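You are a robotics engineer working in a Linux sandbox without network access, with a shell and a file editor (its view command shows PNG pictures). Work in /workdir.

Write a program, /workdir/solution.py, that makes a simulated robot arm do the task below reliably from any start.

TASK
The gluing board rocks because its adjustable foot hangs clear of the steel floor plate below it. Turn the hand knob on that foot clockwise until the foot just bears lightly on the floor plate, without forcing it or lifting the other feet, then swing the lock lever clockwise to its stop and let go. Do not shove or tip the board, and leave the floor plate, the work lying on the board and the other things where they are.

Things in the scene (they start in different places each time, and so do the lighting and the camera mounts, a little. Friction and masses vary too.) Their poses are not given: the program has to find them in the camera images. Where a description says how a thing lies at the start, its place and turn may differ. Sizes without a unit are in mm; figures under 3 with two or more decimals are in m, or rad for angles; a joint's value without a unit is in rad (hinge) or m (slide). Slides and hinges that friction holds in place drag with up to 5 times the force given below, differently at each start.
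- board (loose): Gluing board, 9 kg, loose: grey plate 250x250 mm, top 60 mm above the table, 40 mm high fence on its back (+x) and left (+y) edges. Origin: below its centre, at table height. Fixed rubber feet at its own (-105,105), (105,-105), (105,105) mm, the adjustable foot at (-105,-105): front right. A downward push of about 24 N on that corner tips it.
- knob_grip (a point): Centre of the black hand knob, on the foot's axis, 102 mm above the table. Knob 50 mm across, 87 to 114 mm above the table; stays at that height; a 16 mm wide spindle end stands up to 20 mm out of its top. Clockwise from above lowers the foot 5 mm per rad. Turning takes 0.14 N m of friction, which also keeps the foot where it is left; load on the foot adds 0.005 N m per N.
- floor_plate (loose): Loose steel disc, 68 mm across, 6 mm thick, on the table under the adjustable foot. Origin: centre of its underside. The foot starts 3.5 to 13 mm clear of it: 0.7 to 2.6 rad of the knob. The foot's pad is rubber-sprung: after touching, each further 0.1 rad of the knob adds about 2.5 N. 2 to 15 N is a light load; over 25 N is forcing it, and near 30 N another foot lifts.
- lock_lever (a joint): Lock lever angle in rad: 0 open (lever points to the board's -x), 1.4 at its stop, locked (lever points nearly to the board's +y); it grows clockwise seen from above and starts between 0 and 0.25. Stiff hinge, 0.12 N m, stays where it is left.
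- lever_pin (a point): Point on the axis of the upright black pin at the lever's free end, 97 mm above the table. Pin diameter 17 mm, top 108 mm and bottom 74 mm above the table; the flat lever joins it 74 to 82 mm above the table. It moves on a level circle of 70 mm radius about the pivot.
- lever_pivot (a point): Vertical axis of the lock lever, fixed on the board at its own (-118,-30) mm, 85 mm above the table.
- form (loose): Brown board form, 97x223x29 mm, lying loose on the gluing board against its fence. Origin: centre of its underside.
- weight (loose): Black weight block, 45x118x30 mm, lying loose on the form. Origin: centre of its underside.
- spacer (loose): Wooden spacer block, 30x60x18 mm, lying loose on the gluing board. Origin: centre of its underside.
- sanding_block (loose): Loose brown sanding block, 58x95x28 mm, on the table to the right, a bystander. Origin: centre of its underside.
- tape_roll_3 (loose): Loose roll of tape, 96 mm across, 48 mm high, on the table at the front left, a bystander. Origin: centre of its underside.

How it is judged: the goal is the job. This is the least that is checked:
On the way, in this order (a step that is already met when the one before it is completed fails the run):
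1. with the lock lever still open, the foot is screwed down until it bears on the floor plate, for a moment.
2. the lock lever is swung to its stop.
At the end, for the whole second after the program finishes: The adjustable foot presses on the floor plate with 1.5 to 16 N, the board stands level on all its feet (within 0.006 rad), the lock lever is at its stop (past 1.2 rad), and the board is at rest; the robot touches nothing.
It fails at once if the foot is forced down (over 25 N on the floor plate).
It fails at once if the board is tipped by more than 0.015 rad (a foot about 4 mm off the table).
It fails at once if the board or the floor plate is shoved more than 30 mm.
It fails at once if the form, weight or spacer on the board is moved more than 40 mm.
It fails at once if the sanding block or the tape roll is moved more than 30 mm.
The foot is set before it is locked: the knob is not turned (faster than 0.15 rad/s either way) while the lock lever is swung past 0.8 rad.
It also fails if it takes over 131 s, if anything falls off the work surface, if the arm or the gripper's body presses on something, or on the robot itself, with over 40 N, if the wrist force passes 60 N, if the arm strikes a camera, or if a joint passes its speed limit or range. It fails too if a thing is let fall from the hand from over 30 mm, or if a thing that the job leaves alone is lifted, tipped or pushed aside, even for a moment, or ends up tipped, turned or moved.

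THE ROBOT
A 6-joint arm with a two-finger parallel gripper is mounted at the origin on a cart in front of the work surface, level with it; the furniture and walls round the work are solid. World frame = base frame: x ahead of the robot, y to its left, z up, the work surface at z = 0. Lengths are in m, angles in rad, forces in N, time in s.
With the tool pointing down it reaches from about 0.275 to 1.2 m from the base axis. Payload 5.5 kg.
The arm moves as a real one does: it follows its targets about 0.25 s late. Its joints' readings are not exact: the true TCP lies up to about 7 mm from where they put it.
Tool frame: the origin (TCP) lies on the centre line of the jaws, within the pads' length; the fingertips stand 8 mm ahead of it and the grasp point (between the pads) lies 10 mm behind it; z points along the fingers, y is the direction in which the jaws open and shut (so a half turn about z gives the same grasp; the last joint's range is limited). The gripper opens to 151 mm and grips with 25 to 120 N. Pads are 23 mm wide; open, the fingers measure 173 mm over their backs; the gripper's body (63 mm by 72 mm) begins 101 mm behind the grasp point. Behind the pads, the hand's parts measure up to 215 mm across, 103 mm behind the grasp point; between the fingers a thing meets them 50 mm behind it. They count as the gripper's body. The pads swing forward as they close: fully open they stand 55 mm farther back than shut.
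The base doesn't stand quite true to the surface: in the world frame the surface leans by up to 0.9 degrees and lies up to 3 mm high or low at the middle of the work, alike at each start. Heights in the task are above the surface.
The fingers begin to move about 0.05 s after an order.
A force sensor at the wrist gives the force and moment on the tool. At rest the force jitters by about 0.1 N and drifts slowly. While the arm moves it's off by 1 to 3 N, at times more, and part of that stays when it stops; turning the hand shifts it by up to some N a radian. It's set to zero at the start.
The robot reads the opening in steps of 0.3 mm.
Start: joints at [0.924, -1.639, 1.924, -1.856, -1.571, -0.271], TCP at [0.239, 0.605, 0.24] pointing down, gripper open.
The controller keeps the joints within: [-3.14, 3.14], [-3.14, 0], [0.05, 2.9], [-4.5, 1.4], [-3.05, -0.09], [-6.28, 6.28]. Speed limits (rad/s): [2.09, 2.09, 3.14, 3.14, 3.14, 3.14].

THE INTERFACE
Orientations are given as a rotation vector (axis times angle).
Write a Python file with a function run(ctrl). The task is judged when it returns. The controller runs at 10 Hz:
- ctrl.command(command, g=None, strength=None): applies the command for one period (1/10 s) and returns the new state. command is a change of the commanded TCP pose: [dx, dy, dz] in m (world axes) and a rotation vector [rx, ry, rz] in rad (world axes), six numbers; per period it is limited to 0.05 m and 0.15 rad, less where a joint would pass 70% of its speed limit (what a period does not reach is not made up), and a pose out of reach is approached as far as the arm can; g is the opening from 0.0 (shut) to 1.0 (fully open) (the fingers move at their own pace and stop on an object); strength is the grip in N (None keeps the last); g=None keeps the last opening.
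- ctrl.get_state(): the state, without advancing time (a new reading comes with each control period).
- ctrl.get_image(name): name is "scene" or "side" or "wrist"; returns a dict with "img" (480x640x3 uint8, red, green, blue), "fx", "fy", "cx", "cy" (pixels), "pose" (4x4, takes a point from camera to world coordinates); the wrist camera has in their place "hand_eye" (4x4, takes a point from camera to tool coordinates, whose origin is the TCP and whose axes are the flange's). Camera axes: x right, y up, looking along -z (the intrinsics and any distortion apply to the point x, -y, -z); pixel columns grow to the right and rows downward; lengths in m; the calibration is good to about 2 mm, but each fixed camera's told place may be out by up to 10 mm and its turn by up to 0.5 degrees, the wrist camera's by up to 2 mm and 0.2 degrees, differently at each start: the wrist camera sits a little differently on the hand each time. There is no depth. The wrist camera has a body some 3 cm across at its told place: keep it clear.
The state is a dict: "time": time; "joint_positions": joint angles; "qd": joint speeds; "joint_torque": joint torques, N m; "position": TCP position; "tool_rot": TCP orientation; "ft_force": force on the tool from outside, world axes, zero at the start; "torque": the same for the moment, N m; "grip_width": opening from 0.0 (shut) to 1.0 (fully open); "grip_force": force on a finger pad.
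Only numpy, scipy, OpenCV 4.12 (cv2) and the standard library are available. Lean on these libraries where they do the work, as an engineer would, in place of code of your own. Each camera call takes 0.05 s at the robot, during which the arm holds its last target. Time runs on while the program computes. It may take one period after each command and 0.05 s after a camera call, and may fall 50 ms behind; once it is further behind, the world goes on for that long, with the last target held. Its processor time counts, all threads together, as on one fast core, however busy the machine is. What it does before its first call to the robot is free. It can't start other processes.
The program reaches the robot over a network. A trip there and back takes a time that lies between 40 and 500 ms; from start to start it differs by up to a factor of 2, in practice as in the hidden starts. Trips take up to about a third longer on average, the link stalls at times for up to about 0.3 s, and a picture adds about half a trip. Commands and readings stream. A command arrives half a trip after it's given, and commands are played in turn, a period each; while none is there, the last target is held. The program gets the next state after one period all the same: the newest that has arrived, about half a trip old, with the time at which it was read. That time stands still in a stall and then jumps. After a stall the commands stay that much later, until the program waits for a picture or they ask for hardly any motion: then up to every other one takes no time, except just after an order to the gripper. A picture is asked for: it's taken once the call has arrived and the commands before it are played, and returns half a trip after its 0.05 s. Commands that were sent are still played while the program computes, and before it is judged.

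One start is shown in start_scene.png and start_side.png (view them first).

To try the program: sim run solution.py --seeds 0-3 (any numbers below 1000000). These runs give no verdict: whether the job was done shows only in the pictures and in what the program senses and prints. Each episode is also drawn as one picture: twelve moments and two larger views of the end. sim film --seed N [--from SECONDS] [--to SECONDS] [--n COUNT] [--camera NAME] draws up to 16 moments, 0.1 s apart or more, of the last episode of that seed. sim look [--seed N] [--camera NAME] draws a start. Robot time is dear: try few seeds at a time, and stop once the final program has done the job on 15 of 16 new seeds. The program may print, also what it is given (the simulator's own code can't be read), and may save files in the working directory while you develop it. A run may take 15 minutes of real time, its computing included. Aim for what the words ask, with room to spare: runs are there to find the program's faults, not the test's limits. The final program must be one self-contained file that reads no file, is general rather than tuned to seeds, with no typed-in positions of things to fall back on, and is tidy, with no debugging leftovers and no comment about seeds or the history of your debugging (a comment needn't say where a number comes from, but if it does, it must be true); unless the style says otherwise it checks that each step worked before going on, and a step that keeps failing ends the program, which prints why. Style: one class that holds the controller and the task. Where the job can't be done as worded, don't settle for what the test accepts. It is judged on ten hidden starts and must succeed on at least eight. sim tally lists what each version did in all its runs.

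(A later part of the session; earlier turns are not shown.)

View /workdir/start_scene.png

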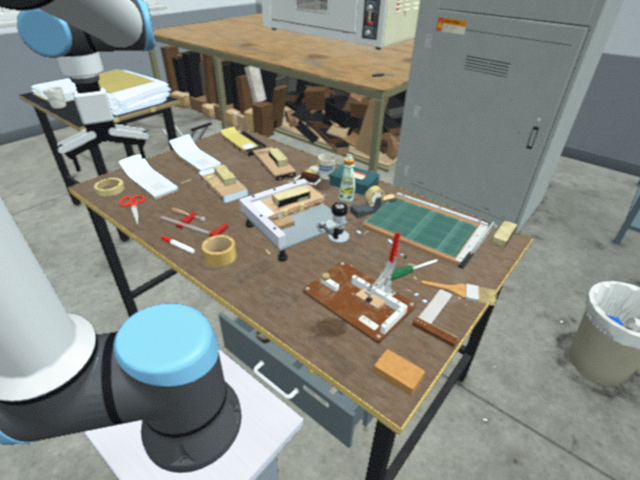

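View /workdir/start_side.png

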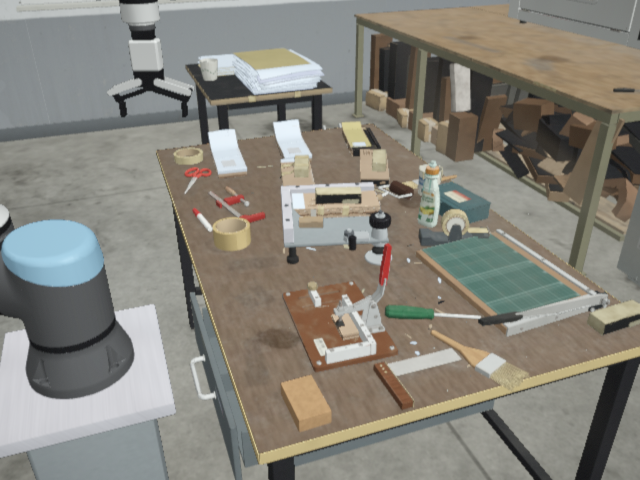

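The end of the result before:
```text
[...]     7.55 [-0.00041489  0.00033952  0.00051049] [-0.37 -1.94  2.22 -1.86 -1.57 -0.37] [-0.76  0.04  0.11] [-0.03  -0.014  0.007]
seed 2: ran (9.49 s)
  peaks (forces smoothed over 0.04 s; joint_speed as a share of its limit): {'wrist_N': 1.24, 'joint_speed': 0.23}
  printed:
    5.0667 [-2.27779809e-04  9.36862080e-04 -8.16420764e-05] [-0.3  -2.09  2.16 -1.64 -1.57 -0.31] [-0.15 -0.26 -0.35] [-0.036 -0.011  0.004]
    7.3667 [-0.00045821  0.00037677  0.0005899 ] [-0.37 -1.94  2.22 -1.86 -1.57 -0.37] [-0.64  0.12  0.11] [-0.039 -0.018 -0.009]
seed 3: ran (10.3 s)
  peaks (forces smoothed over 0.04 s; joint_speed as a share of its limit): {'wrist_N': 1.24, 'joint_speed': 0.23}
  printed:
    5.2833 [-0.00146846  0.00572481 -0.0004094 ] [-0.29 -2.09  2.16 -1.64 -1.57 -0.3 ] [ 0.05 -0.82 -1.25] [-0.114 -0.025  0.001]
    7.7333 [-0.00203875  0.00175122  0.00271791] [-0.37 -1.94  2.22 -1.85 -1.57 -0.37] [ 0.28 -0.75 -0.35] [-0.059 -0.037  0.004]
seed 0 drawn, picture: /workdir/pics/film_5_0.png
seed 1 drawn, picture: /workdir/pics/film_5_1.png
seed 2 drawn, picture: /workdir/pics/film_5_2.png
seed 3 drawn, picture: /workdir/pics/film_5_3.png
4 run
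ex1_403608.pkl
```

```bash
cd /workdir; python3 -c "
import pickle,cv2,numpy as np
o=pickle.load(open('d/ex1_403608.pkl','rb'))
cv2.imwrite('m.png',np.hstack([d['img'][:,:,::-1] for d in o[2:]]))"
```

View /workdir/m.png

View /workdir/pics/film_5_0.png

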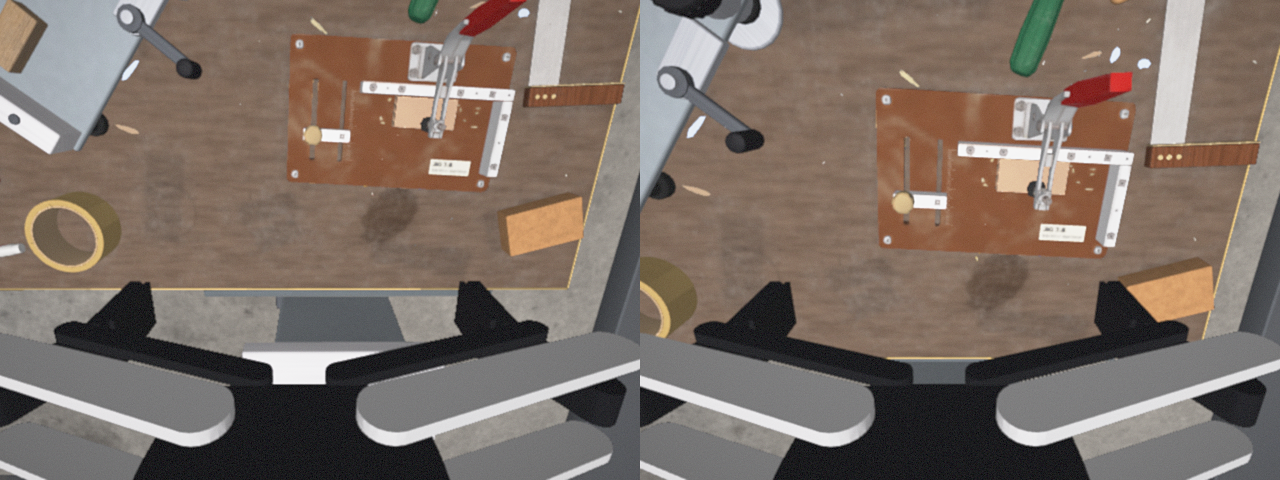

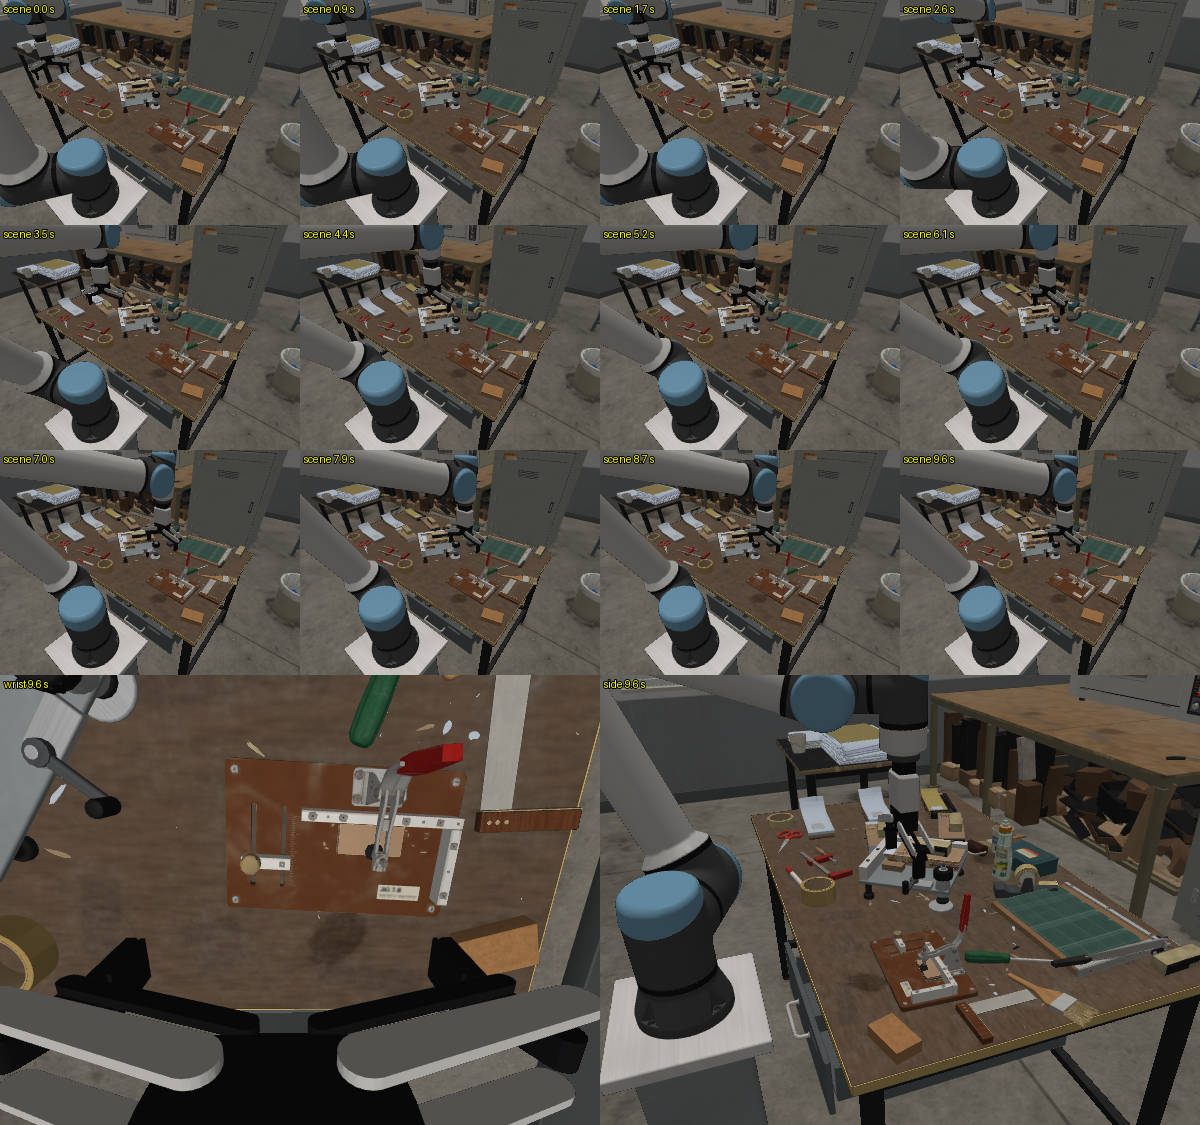

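```bash
cd /workdir; cat > coarse.py <<'E'
import numpy as np,cv2
from scipy import ndimage
def project(view,pts):
    c=(pts-view['pose'][:3,3])@view['pose'][:3,:3]
    return np.stack([view['cx']-view['fx']*c[...,0]/c[...,2],view['cy']+view['fy']*c[...,1]/c[...,2]],-1)
def sample(img,uv):
    uv=uv.astype(np.float32)
    return cv2.remap(img,uv[...,0],uv[...,1],cv2.INTER_LINEAR,borderMode=cv2.BORDER_REPLICATE)
def foot_score(view,grid):
    rgb=view['img'].astype(np.float32)
    lo=np.log(rgb.min(2)+20); hi=np.log(rgb.max(2)+20)
    toward=view['pose'][:2,3]-grid[...,:2]
    toward/=np.linalg.norm(toward,axis=-1,keepdims=True)
    near=np.dstack([toward,0*toward[...,0]]); across=np.cross([0,0,1.],near)
    at=lambda im,n,a,z: sample(im,project(view,grid+n*near+a*across+[0,0,z]))
    knob=np.mean([at(hi,.02,a,.1) for a in (-.015,0,.015)],0)
    plate=np.mean([at(lo,n,a,.006) for n,a in ((0,-.026),(0,.026),(.019,-.019),(.019,.019),(.026,0))],0)
    table=np.mean([at(lo,n,a,0) for n,a in ((0.01,-.046),(0.01,.046),(.05,0))],0)
    collar=at(lo,.018,0,.072); foot=at(hi,.012,0,.018)
    return np.min([plate-knob,1.5*(plate-table),1.5*(collar-knob),1.5*(plate-foot)],0)
xs,ys=np.meshgrid(np.arange(.25,1.1,.004),np.arange(-.7,.7,.004))
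grid=np.dstack([xs,ys,0*xs])
def find(views):
    sc=[foot_score(v,grid) for v in views]
    tot=ndimage.gaussian_filter(sum(ndimage.maximum_filter(s,9) for s in sc),2)
    i=np.unravel_index(tot.argmax(),tot.shape)
    far=np.linalg.norm(grid-grid[i],axis=-1)>.08
    return grid[i],tot[i],tot[far].max()
if __name__=='__main__':
    import pickle,time
    o=pickle.load(open('d/ex1_403608.pkl','rb'))
    t=time.time();print(find(o[:2]),time.time()-t)
    for i in range(4,16):
        v=dict(o[1]);v['img']=cv2.imread(f'pics/look_{i}.png')[:,:,::-1]
        print(i,find([v]))
E
python3 coarse.py
```

```text
(array([0.662, 0.192, 0.   ]), np.float32(1.936413), np.float32(0.37421754)) 0.3872256278991699
4 (array([0.494, 0.348, 0.   ]), np.float32(0.7778886), np.float32(0.3392048))
5 (array([0.442, 0.136, 0.   ]), np.float32(0.8502456), np.float32(0.47934473))
6 (array([0.446, 0.304, 0.   ]), np.float32(0.8029165), np.float32(0.4061982))
7 (array([0.482, 0.224, 0.   ]), np.float32(0.960018), np.float32(0.30887392))
8 (array([0.49 , 0.228, 0.   ]), np.float32(0.7799466), np.float32(0.3076597))
9 (array([0.594, 0.224, 0.   ]), np.float32(0.8959381), np.float32(0.2848632))
10 (array([0.598, 0.164, 0.   ]), np.float32(0.7992298), np.float32(0.28821433))
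11 (array([0.53 , 0.212, 0.   ]), np.float32(0.6029732), np.float32(0.2973528))
12 (array([0.582, 0.236, 0.   ]), np.float32(0.8624459), np.float32(0.35455266))
13 (array([0.546, 0.224, 0.   ]), np.float32(0.921056), np.float32(0.65301746))
14 (array([0.45, 0.16, 0.  ]), np.float32(0.97505665), np.float32(0.31374177))
15 (array([0.586, 0.124, 0.   ]), np.float32(0.905712), np.float32(0.5166816))
```

```bash
cd /workdir; rm d/*; (sed '/^if __name__/,$d' coarse.py; cat <<'E'
import pickle
from scipy.spatial.transform import Rotation as R
def run(ctrl):
    np.set_printoptions(precision=4,suppress=True)
    s=ctrl.get_state(); p=s['position'].copy(); r=R.from_rotvec(s['tool_rot'])
    out=[]
    def shot(n):
        d=ctrl.get_image(n); d['state']=ctrl.command(np.zeros(6)); d['name']=n; out.append(d)
    def go(q,yaw,g=None):
        nonlocal p,r
        t=R.from_euler('z',yaw)*R.from_euler('x',np.pi)
        dp=np.array(q)-p; dr=(t*r.inv()).as_rotvec()
        n=int(max(np.linalg.norm(dp)/.02,np.linalg.norm(dr)/.1,1))+1
        for i in range(n): ctrl.command(np.r_[dp/n,dr/n],g=g)
        p=np.array(q);r=t
        for i in range(14): s=ctrl.command(np.zeros(6))
        print(s['time'],s['position']-p,s['joint_positions'].round(2),s['ft_force'].round(2),s['torque'].round(3))
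    shot('scene');shot('side')
    k,a,b=find(out);print(k,a,b)
    go(k+[-.06,0,.26],0.); shot('wrist')
    go(k+[0,0,.17],0.); shot('wrist')
    go(k+[0,0,.17],1.57); shot('wrist')
    go(k+[0,0,.17],3.14); shot('wrist')
    pickle.dump(out,open('d/ex2_%d_%d.pkl'%(k[0]*1000,k[1]*1000),'wb'))
E
) > ex2.py; sim run ex2.py --seeds 0,3,4,10; python3 -c "
import pickle,cv2,numpy as np,glob
fs=sorted(glob.glob('d/ex2*'));print(fs)
cv2.imwrite('m.png',np.vstack([np.hstack([d['img'][:400,70:570,::-1] for d in pickle.load(open(f,'rb'))[2:]]) for f in fs]))"
```

View /workdir/m.png

```text
seed 0: ran (18.32 s, 0.13 s of it while the program computed)
  peaks (forces smoothed over 0.04 s; joint_speed as a share of its limit): {'wrist_N': 1.24, 'joint_speed': 0.31}
  printed:
    [0.662 0.192 0.   ] 1.9401046 0.38043916
    5.5667 [-0.0001  0.0001  0.    ] [ 0.03 -1.68  1.92 -1.82 -1.57  0.03] [ 0.03 -0.5  -0.07] [-0.04  -0.017 -0.009]
    8.4333 [-0.      0.      0.0001] [ 0.03 -1.53  1.95 -1.99 -1.57  0.03] [ 0.17 -0.38  0.19] [-0.029 -0.018 -0.   ]
    12.2083 [-0.  0.  0.] [ 0.03 -1.53  1.95 -1.99 -1.57 -1.54] [-0.19  0.1  -0.05] [-0.016 -0.007  0.002]
    15.975 [-0.  0.  0.] [ 0.03 -1.53  1.95 -1.99 -1.57 -3.11] [-0.8  -0.34 -0.19] [-0.033  0.013 -0.013]
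seed 3: ran (18.7 s)
  peaks (forces smoothed over 0.04 s; joint_speed as a share of its limit): {'wrist_N': 1.21, 'joint_speed': 0.31}
  printed:
    [0.498 0.328 0.   ] 1.8322103 0.42434287
    4.7583 [-0.0001  0.0001 -0.    ] [ 0.32 -1.83  2.05 -1.78 -1.57  0.32] [-0.52  0.01 -0.4 ] [-0.015  0.005 -0.005]
    7.7 [-0.0002 -0.      0.0003] [ 0.29 -1.69  2.1  -1.98 -1.57  0.29] [-0.05 -0.52 -0.42] [-0.017 -0.011 -0.002]
    11.8333 [ 0. -0.  0.] [ 0.29 -1.69  2.1  -1.98 -1.57 -1.28] [-0.51 -0.2  -0.75] [-0.024 -0.006 -0.002]
    15.6667 [ 0. -0.  0.] [ 0.29 -1.69  2.1  -1.98 -1.57 -2.85] [ 0.19 -0.22 -0.25] [-0.012 -0.011  0.01 ]
seed 4: ran (18.04 s)
  peaks (forces smoothed over 0.04 s; joint_speed as a share of its limit): {'wrist_N': 1.23, 'joint_speed': 0.31}
  printed:
    [0.462 0.152 0.   ] 1.7577347 0.49865973
    5.1917 [-0.0001  0.0002  0.    ] [-0.05 -2.07  2.19 -1.69 -1.57 -0.06] [ 0.36  0.92 -0.22] [ 0.011 -0.02  -0.01 ]
    8.0417 [-0.      0.      0.0001] [-0.05 -1.91  2.26 -1.93 -1.57 -0.05] [ 0.51  0.75 -0.45] [ 0.003 -0.024 -0.002]
    11.7667 [0. 0. 0.] [-0.05 -1.91  2.26 -1.93 -1.57 -1.62] [0.26 0.34 0.21] [-0.002 -0.023  0.006]
    15.45 [ 0. -0.  0.] [-0.05 -1.91  2.26 -1.93 -1.57 -3.19] [ 0.8  -0.12  0.21] [-0.021 -0.037 -0.006]
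seed 10: ran (17.32 s)
  peaks (forces smoothed over 0.04 s; joint_speed as a share of its limit): {'wrist_N': 1.25, 'joint_speed': 0.31}
  printed:
    [0.542 0.252 0.   ] 1.5637785 0.28793773
    4.8 [-0.  0.  0.] [ 0.16 -1.84  2.05 -1.78 -1.57  0.16] [-0.39 -0.09 -0.2 ] [-0.001 -0.013 -0.005]
    7.6583 [-0.  0.  0.] [ 0.14 -1.69  2.1  -1.98 -1.57  0.14] [-0.21 -0.06  0.19] [-0.021 -0.009  0.001]
    11.125 [0. 0. 0.] [ 0.14 -1.69  2.1  -1.98 -1.57 -1.43] [-0.36 -0.27  0.68] [-0.026 -0.036 -0.023]
    15.0 [0. 0. 0.] [ 0.14 -1.69  2.1  -1.98 -1.57 -3.  ] [-0.13 -0.02 -0.21] [-0.014 -0.008 -0.001]
seed 0 drawn, picture: /workdir/pics/film_9_0.png
seed 3 drawn, picture: /workdir/pics/film_9_3.png
seed 4 drawn, picture: /workdir/pics/film_9_4.png
seed 10 drawn, picture: /workdir/pics/film_9_10.png
4 run
['d/ex2_462_152.pkl', 'd/ex2_498_328.pkl', 'd/ex2_542_252.pkl', 'd/ex2_662_192.pkl']
```

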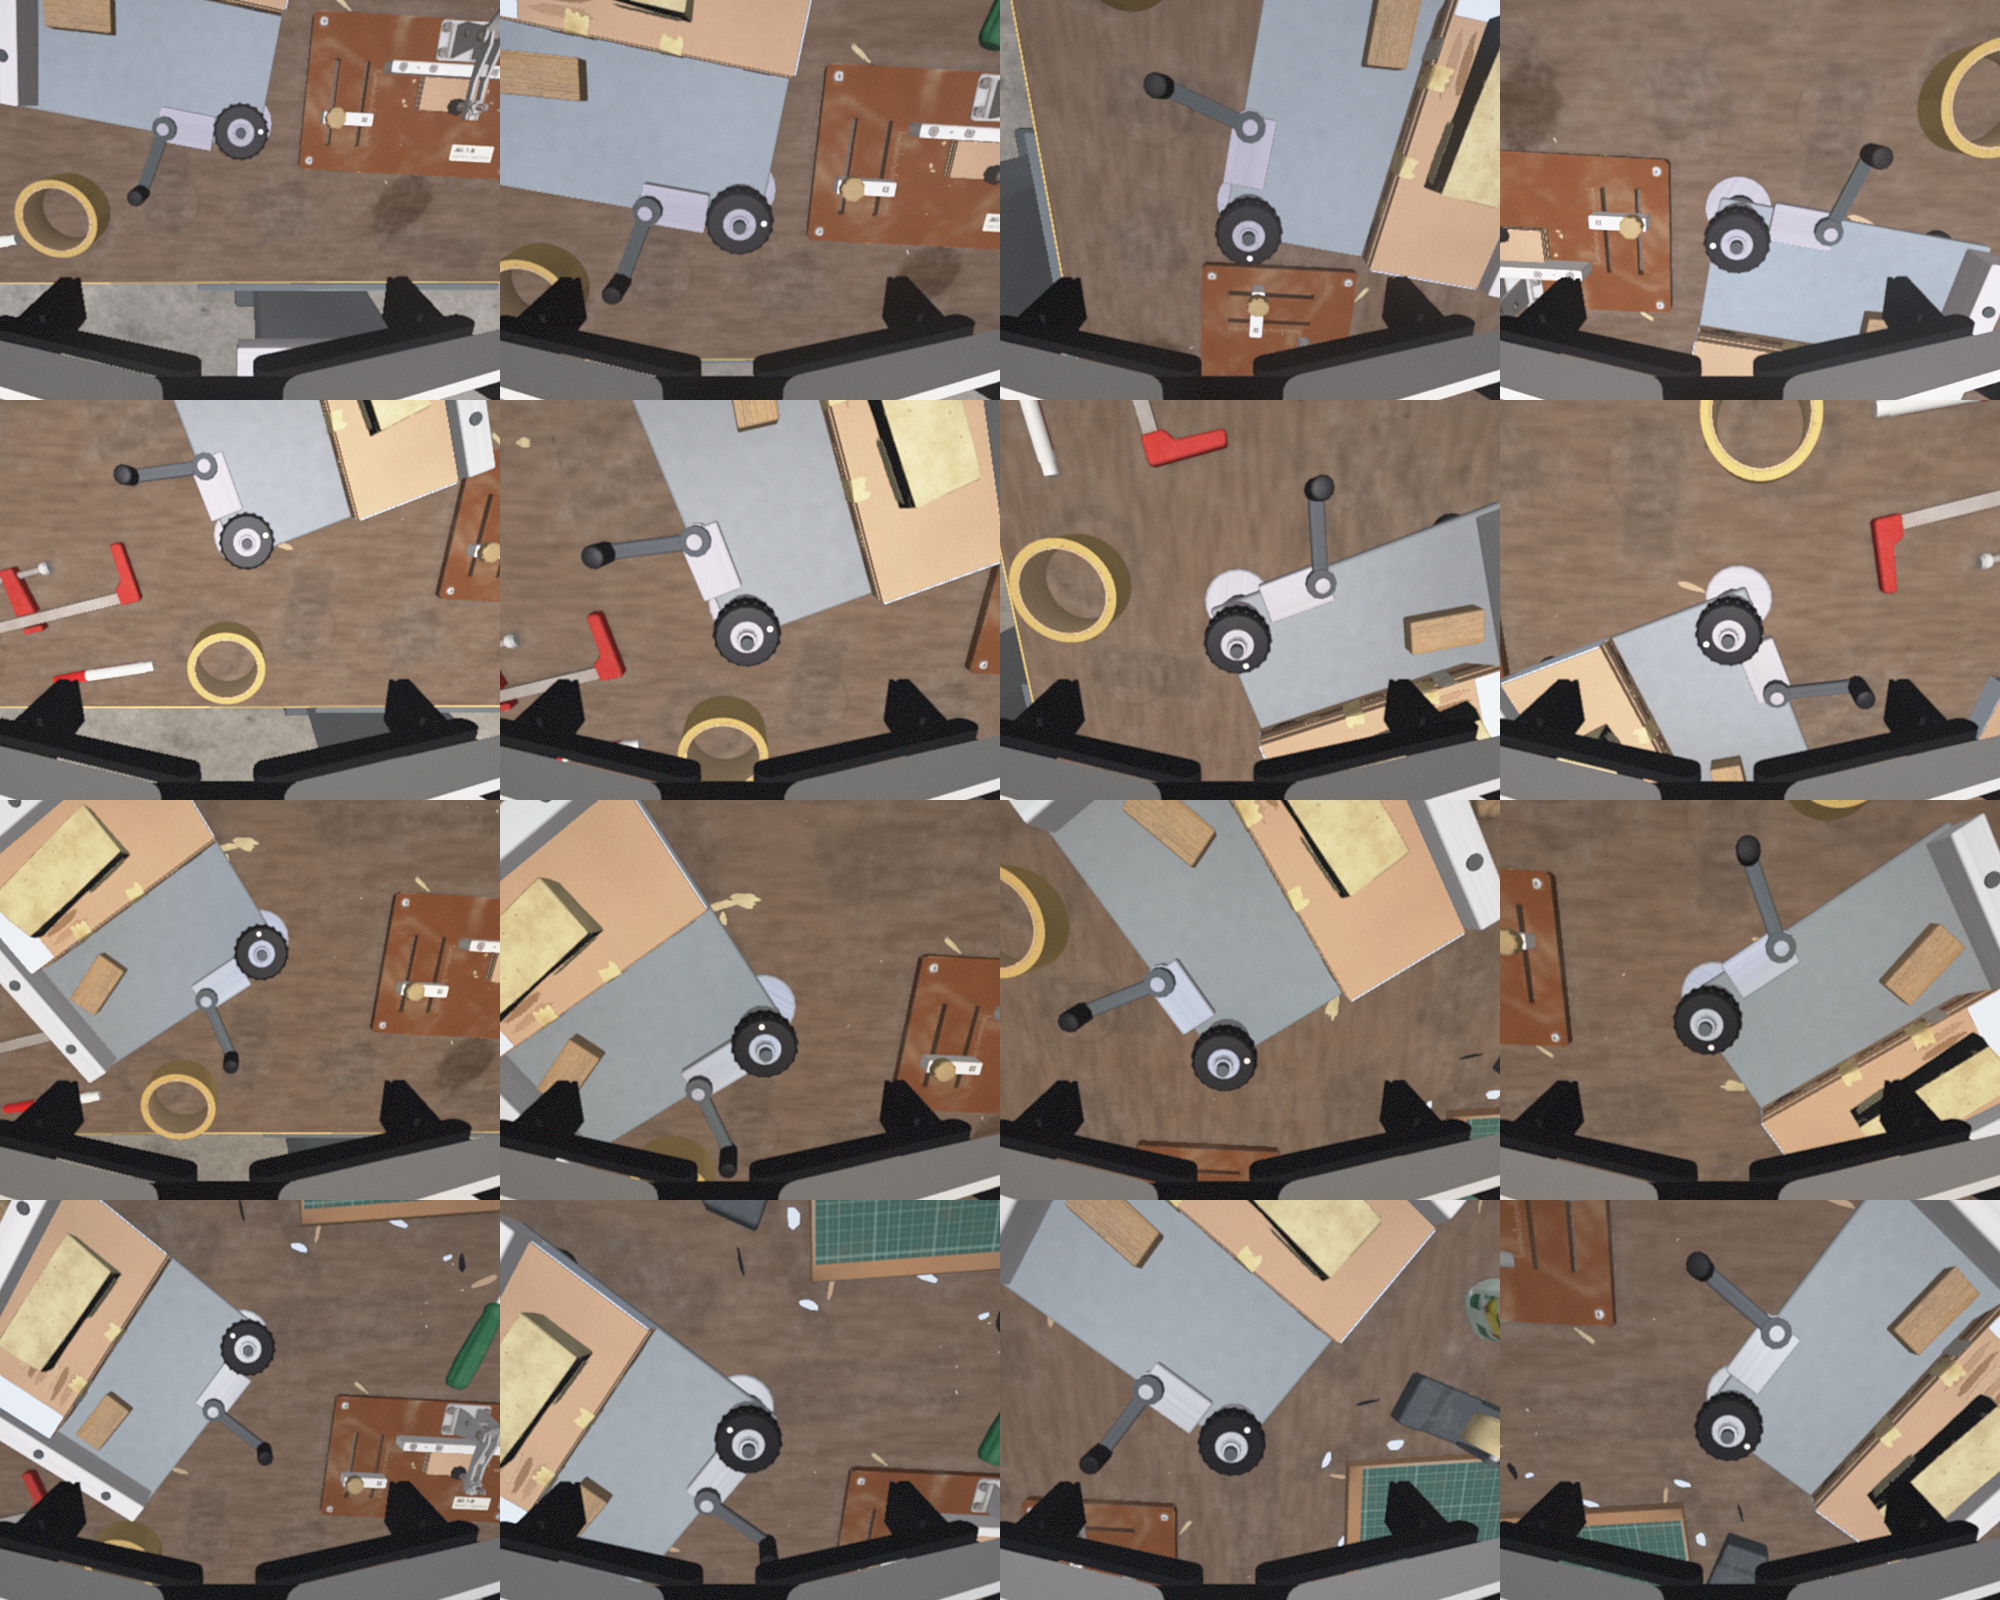

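```bash
cd /workdir; cat > rect.py <<'E'
import pickle,cv2,numpy as np,glob
from coarse import *
from scipy.spatial.transform import Rotation as R
def load(f):
    o=pickle.load(open(f,'rb'))
    for d in o:
        if 'hand_eye' in d:
            T=np.eye(4);T[:3,:3]=R.from_rotvec(d['state']['tool_rot']).as_matrix();T[:3,3]=d['state']['position']
            d['pose']=T@d['hand_eye']
    return o
def rect(v,c,z,half,res):
    a=np.arange(-half,half+res/2,res);X,Y=np.meshgrid(a,-a)
    return sample(v['img'],project(v,np.dstack([X+c[0],Y+c[1],0*X+z])))
if __name__=='__main__':
  rows=[]
  for f in sorted(glob.glob('d/ex2*')):
    o=load(f);k=find(o[:2])[0]
    rows.append(np.hstack([rect(v,k,.114,.04,.0002) for v in o[2:]]))
  cv2.imwrite('m.png',np.vstack(rows)[:,:,::-1])
  o=load('d/ex2_498_328.pkl');cv2.imwrite('m2.png',np.hstack([rect(v,[.49,.39],.088,.07,.0002) for v in o[3:]])[:,:,::-1])
E
python3 rect.py
```

View /workdir/m.png

View /workdir/m2.png

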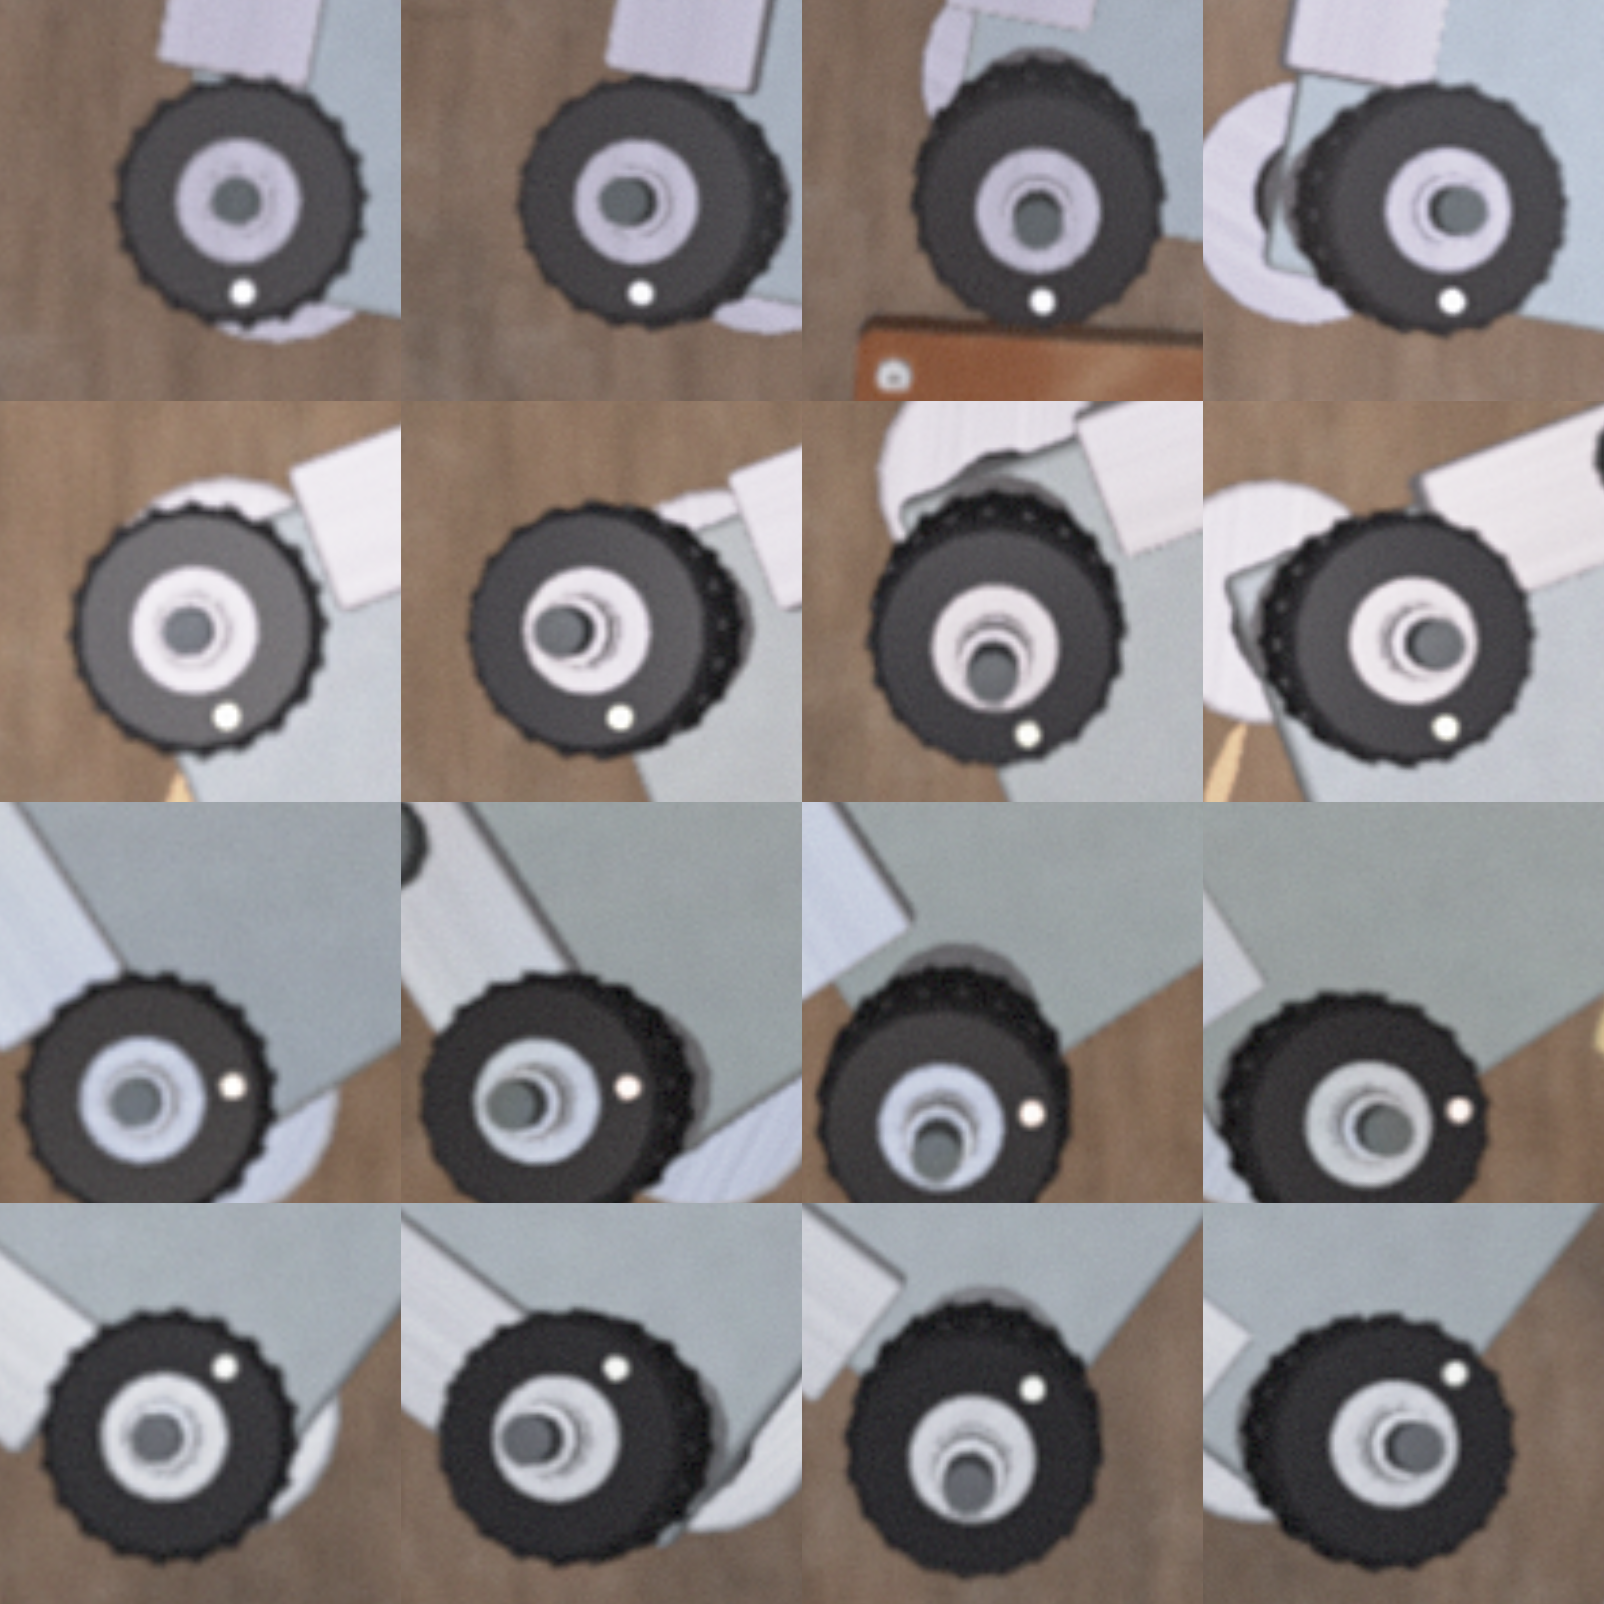

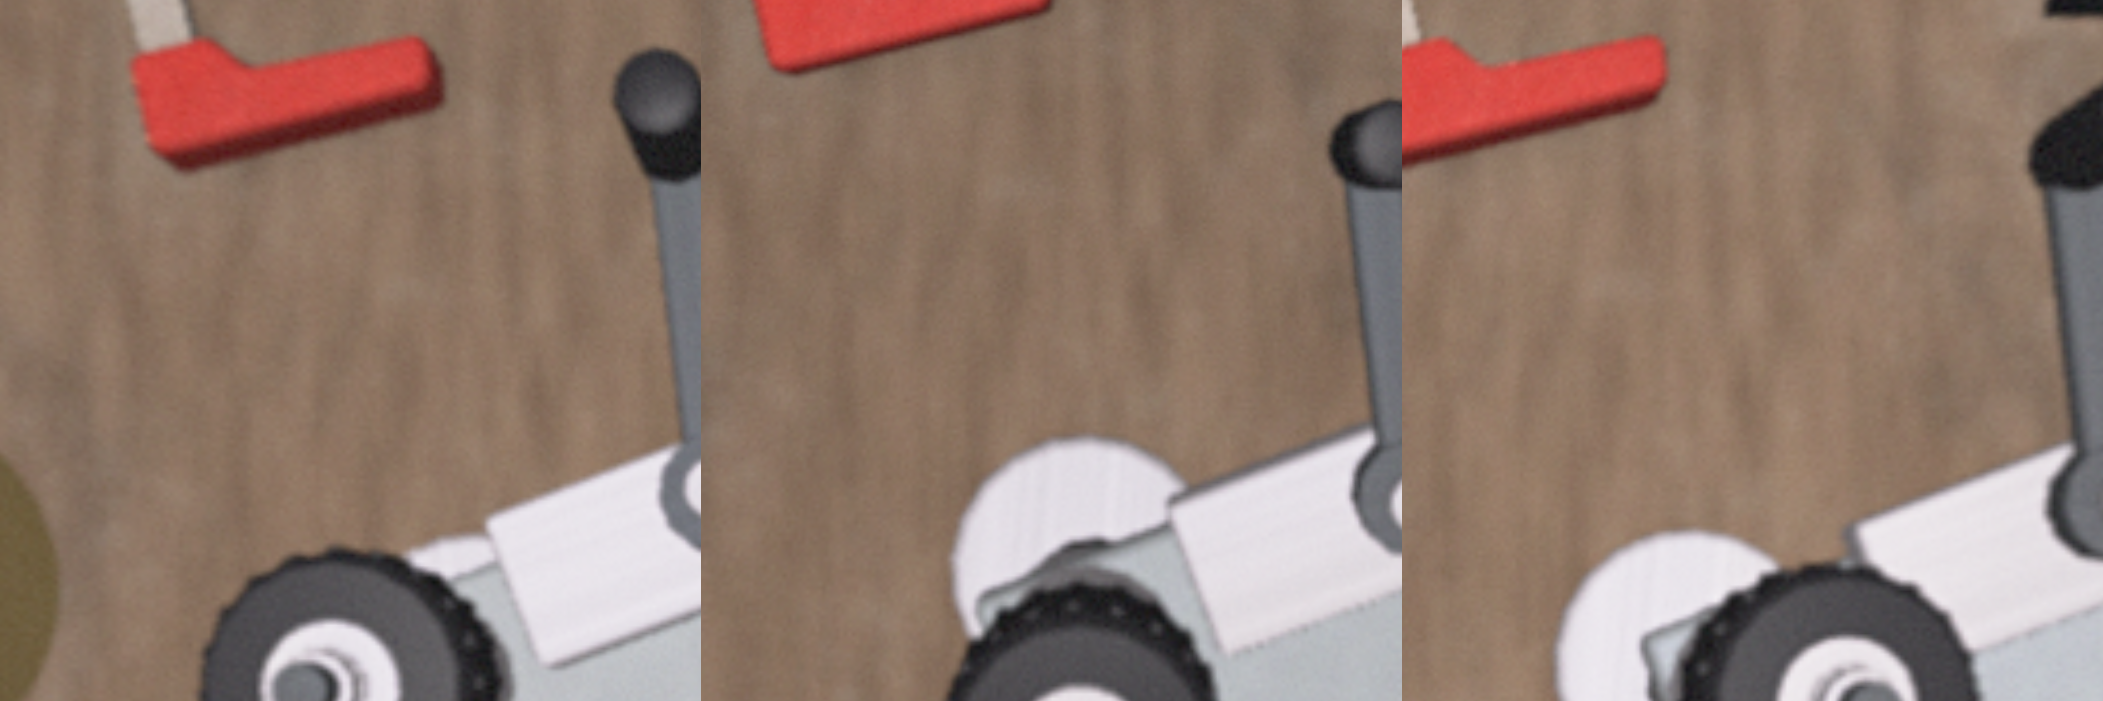

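```bash
cd /workdir; cat > solution.py <<'E'
"""Screw the gluing board's adjustable foot down to a light load, then lock it."""
import cv2
import numpy as np
from scipy import ndimage, optimize
from scipy.spatial.transform import Rotation

PERIOD = 0.1
UP = np.array([0.0, 0.0, 1.0])
FULL_OPENING = 0.151

# The board; heights are above the table.
KNOB_TOP = 0.114
KNOB_WIDTH = 0.050
HUB_RADIUS = 0.0125                          # bright disc on the knob's top
KNOB_TO_PIVOT = np.array([-0.013, 0.075, 0.0])   # in the board's axes
CAP_TOP = 0.088                              # bright cap on the lever's pivot
CAP_RADIUS = 0.0065
LEVER_TOP = 0.082
LEVER_RADIUS = 0.070
LEVER_STOP = 1.4
PIN_HEAD = 0.103
PIN_RADIUS = 0.0085
TORQUE_PER_NEWTON = 0.005
LOAD_PER_RAD = 25.0

HOVER = 0.17


class StepFailed(Exception):
    """A step did not work; the message says why."""


def heading(angle):
    """Level unit vector(s) at the given angle(s) from +x."""
    angle = np.asarray(angle, float)
    return np.stack([np.cos(angle), np.sin(angle), np.zeros_like(angle)], -1)


def tool_down(yaw):
    return Rotation.from_euler("xz", [np.pi, yaw])


def sample(view, points, channel="grey"):
    """Log brightness that a view shows at world points, an array of shape (..., 3)."""
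    cam = (points - view["pose"][:3, 3]) @ view["pose"][:3, :3]
    col = view["cx"] - view["fx"] * cam[..., 0] / cam[..., 2]
    row = view["cy"] + view["fy"] * cam[..., 1] / cam[..., 2]
    return ndimage.map_coordinates(view[channel], [row, col], order=1, mode="nearest")


def ring(centres, radius, count=16):
    """Points on a level circle round each centre: shape (..., count, 3)."""
    return centres[..., None, :] + radius * heading(np.linspace(0, 2 * np.pi, count, endpoint=False))


def level_grid(centre, half, pitch):
    ticks = np.arange(-half, half + pitch / 2, pitch)
    x, y = np.meshgrid(ticks, ticks)
    return centre + np.dstack([x, y, np.zeros_like(x)])


def peak(score):
    return np.unravel_index(np.argmax(score), score.shape)


def foot_likeness(view, ground):
    """How much a fixed camera's view looks like the foot standing on each ground point:
    a black knob over a bright collar, over a black foot on a bright plate."""
    near = (view["pose"][:3, 3] - ground) * [1, 1, 0]
    near /= np.linalg.norm(near, axis=-1, keepdims=True)
    across = np.cross(UP, near)

    def mean(channel, height, *offsets):
        return np.mean([sample(view, ground + n * near + a * across + height * UP, channel)
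                        for n, a in offsets], 0)

    knob = mean("high", 0.100, (0.02, -0.015), (0.02, 0), (0.02, 0.015))
    collar = mean("low", 0.072, (0.018, 0))
    foot = mean("high", 0.018, (0.012, 0))
    plate = mean("low", 0.006, (0, -0.026), (0, 0.026), (0.019, -0.019), (0.019, 0.019), (0.026, 0))
    table = mean("low", 0.0, (0.01, -0.046), (0.01, 0.046), (0.05, 0))
    return np.min([plate - knob, 1.5 * (plate - table), 1.5 * (collar - knob), 1.5 * (plate - foot)], 0)


def fit_disc(view, centre, radius):
    """Centre of the bright level disc of about this radius near `centre`, or None."""
    rays = heading(np.linspace(0, 2 * np.pi, 48, endpoint=False))
    radii = radius + np.linspace(-0.0025, 0.0025, 51)
    for _ in range(2):
        profiles = np.exp(sample(view, centre + rays[:, None] * radii[:, None]))
        fall = -ndimage.gaussian_filter1d(profiles, 4, axis=1, order=1, mode="nearest")
        edge = radii[fall.argmax(1)]
        design = np.c_[rays[:, :2], np.ones(len(rays))]
        fit = optimize.least_squares(lambda x: 1e3 * (design @ x - edge), [0, 0, radius],
                                     loss="cauchy", f_scale=0.2, x_scale=1e-3)
        centre = centre + np.r_[fit.x[:2], 0]
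    if np.median(np.abs(fit.fun)) > 0.4 or abs(fit.x[2] - radius) > 0.0015:
        return None
    return centre


def find_hub(view, guess, reach):
    """Centre of the knob's hub on the level of `guess`, within `reach` of it, or None."""
    grid = level_grid(guess, reach, 0.0015)
    inside = sample(view, ring(grid, HUB_RADIUS - 0.0025), "low").mean(-1)
    outside = sample(view, ring(grid, HUB_RADIUS + 0.003), "high").mean(-1)
    contrast = inside - outside
    if contrast.max() < 0.3:
        return None
    return fit_disc(view, grid[peak(contrast)], HUB_RADIUS)


def pin_likeness(view, pivot, directions):
    """How dark the pin's head is against its surroundings, for each lever direction.
    The pivot is given at table height."""
    heads = pivot + LEVER_RADIUS * heading(directions) + PIN_HEAD * UP
    inside = sample(view, ring(heads, PIN_RADIUS - 0.002), "high").mean(-1)
    outside = sample(view, ring(heads, PIN_RADIUS + 0.003), "high").mean(-1)
    return outside - inside


def find_lever(view, foot):
    """The board's yaw and the lever's angle, given the foot's axis at table height, or None."""
    yaws, angles = np.meshgrid(np.arange(-np.pi, np.pi, 0.015), np.arange(-0.1, 0.36, 0.02), indexing="ij")
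    pivots = foot + Rotation.from_euler("z", yaws[:, 0]).apply(KNOB_TO_PIVOT)
    caps = pivots + CAP_TOP * UP
    cap = (sample(view, ring(caps, CAP_RADIUS - 0.003)).mean(-1)
           - sample(view, ring(caps, CAP_RADIUS + 0.0025)).mean(-1))
    pin = pin_likeness(view, pivots[:, None], yaws + np.pi - angles)
    i, j = peak(np.minimum(cap[:, None], pin))
    centre = fit_disc(view, caps[i], CAP_RADIUS)
    if centre is None or min(cap[i], pin[i, j]) < 0.1:
        return None
    offset = centre - foot
    yaw = np.arctan2(offset[1], offset[0]) - np.arctan2(KNOB_TO_PIVOT[1], KNOB_TO_PIVOT[0])
    return (yaw + np.pi) % (2 * np.pi) - np.pi, angles[i, pin[i].argmax()]


def triangulate(views, points):
    """The point that wrist views saw along the rays through `points`, and the error of the
    camera's told place across the tool, which shows because the views differ in yaw."""
    def misses(x):
        out = []
        for view, point in zip(views, points):
            eye = view["pose"][:3, 3]
            ray = (point - eye) / np.linalg.norm(point - eye)
            out.append(np.cross(ray, x[:3] - eye - view["tool"].apply([x[3], x[4], 0])))
        return 1e3 * np.concatenate(out)

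    fit = optimize.least_squares(misses, np.r_[points[0], 0, 0], x_scale=1e-3)
    return fit.x[:3], np.r_[fit.x[3:], 0], 1e-3 * np.abs(fit.fun).max()


def with_channels(view):
    img = view["img"]
    planes = cv2.split(img)
    levels = {"grey": cv2.cvtColor(img, cv2.COLOR_RGB2GRAY),
              "low": np.minimum.reduce(planes), "high": np.maximum.reduce(planes)}
    return dict(view, **{name: np.log(level.astype(np.float32) + 20) for name, level in levels.items()})
E
cat > t1.py <<'E'
from solution import *
import rect,glob,time
np.set_printoptions(precision=4,suppress=True)
for f in sorted(glob.glob('d/ex2*')):
    o=[with_channels(v) for v in rect.load(f)];k=rect.find(o[:2])[0]
    for v in o: v['tool']=Rotation.from_rotvec(v['state']['tool_rot'])
    t=time.time();h=[find_hub(v,k+KNOB_TOP*UP,.045) for v in o[2:]];print(time.time()-t)
    print(np.array(h))
    print(triangulate(o[2:],h)); r=triangulate([o[2],o[3],o[5]],[h[0],h[1],h[3]]);print(r)
    for v in o[2:]:
        v['pose'][:3,3]+=v['tool'].apply(r[1]); l=find_lever(v,r[0]-KNOB_TOP*UP);print(l,end=' ')
        if l: 
            c=r[0]-KNOB_TOP*UP+Rotation.from_euler('z',l[0]).apply(KNOB_TO_PIVOT)+CAP_TOP*UP
            print(1e3*(fit_disc(v,c,CAP_RADIUS)-c))
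E
python3 t1.py
```

```text
0.08756089210510254
[[0.4695 0.1518 0.114 ]
 [0.469  0.1517 0.114 ]
 [0.4691 0.15   0.114 ]
 [0.471  0.1501 0.114 ]]
(array([0.4699, 0.1509, 0.1161]), array([0.0003, 0.0008, 0.    ]), np.float64(7.860475507695098e-05))
(array([0.4699, 0.1509, 0.1161]), array([0.0003, 0.0008, 0.    ]), np.float64(7.776350721706501e-05))
(np.float64(-0.18764005143692186), np.float64(0.20000000000000004)) [-0.0131  0.6875  0.    ]
(np.float64(-0.18839916428251335), np.float64(0.24000000000000007)) [0.0051 0.6476 0.    ]
(np.float64(-0.18628492741960123), np.float64(0.2600000000000001)) [0.0162 0.7613 0.    ]
(np.float64(-0.1851247397545568), np.float64(0.16000000000000006)) [0.0058 0.6353 0.    ]
0.08761143684387207
[[0.4968 0.3222 0.114 ]
 [0.4951 0.3221 0.114 ]
 [0.4966 0.3186 0.114 ]
 [0.4999 0.3201 0.114 ]]
(array([0.4975, 0.3213, 0.1208]), array([0.0001, 0.0008, 0.    ]), np.float64(8.001911597400515e-05))
(array([0.4975, 0.3213, 0.1207]), array([0.0001, 0.0008, 0.    ]), np.float64(5.844948403143256e-05))
(np.float64(-1.2033391068889079), np.float64(0.22000000000000006)) [0.636  0.3728 0.    ]
(np.float64(-1.2047032475216197), np.float64(0.2600000000000001)) [0.6551 0.3788 0.    ]
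(np.float64(-1.2052640414212126), np.float64(0.24000000000000007)) [0.5942 0.3561 0.    ]
(np.float64(-1.2053600302107619), np.float64(0.2600000000000001)) [0.6084 0.3956 0.    ]
0.08721470832824707
[[0.5304 0.2325 0.114 ]
 [0.5291 0.2322 0.114 ]
 [0.5298 0.227  0.114 ]
 [0.535  0.2277 0.114 ]]
(array([0.5322, 0.2304, 0.1188]), array([0.0013, 0.0022, 0.    ]), np.float64(0.00012238151732121144))
(array([0.5322, 0.2304, 0.1188]), array([0.0013, 0.0022, 0.    ]), np.float64(0.00011477842776167098))
(np.float64(0.5755031384576768), np.float64(0.20000000000000004)) [-0.1032  0.1098  0.    ]
(np.float64(0.5745435980029416), np.float64(0.22000000000000006)) [ 0.163  -0.1771  0.    ]
(np.float64(0.5747180389399631), np.float64(0.22000000000000006)) [-0.1906  0.1959  0.    ]
(np.float64(0.5806124860456023), np.float64(0.20000000000000004)) [-0.1633  0.1701  0.    ]
0.07819986343383789
[[0.6548 0.1853 0.114 ]
 [0.6529 0.185  0.114 ]
 [0.656  0.1808 0.114 ]
 [0.6601 0.1839 0.114 ]]
(array([0.6567, 0.1847, 0.1212]), array([0.0011, 0.0005, 0.    ]), np.float64(0.00017220534593143252))
(array([0.6567, 0.1847, 0.1211]), array([0.0011, 0.0005, 0.    ]), np.float64(0.00015222298039187503))
(np.float64(0.904538820067267), np.float64(1.3877787807814457e-17)) [ 0.029  -0.0198  0.    ]
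(np.float64(0.9040661693111236), np.float64(-0.039999999999999994)) [ 0.5177 -0.2649  0.    ]
(np.float64(0.9031782175711562), np.float64(1.3877787807814457e-17)) [-0.0119 -0.0013  0.    ]
(np.float64(0.9099058566899272), np.float64(0.020000000000000018)) [-0.1176  0.0683  0.    ]
```

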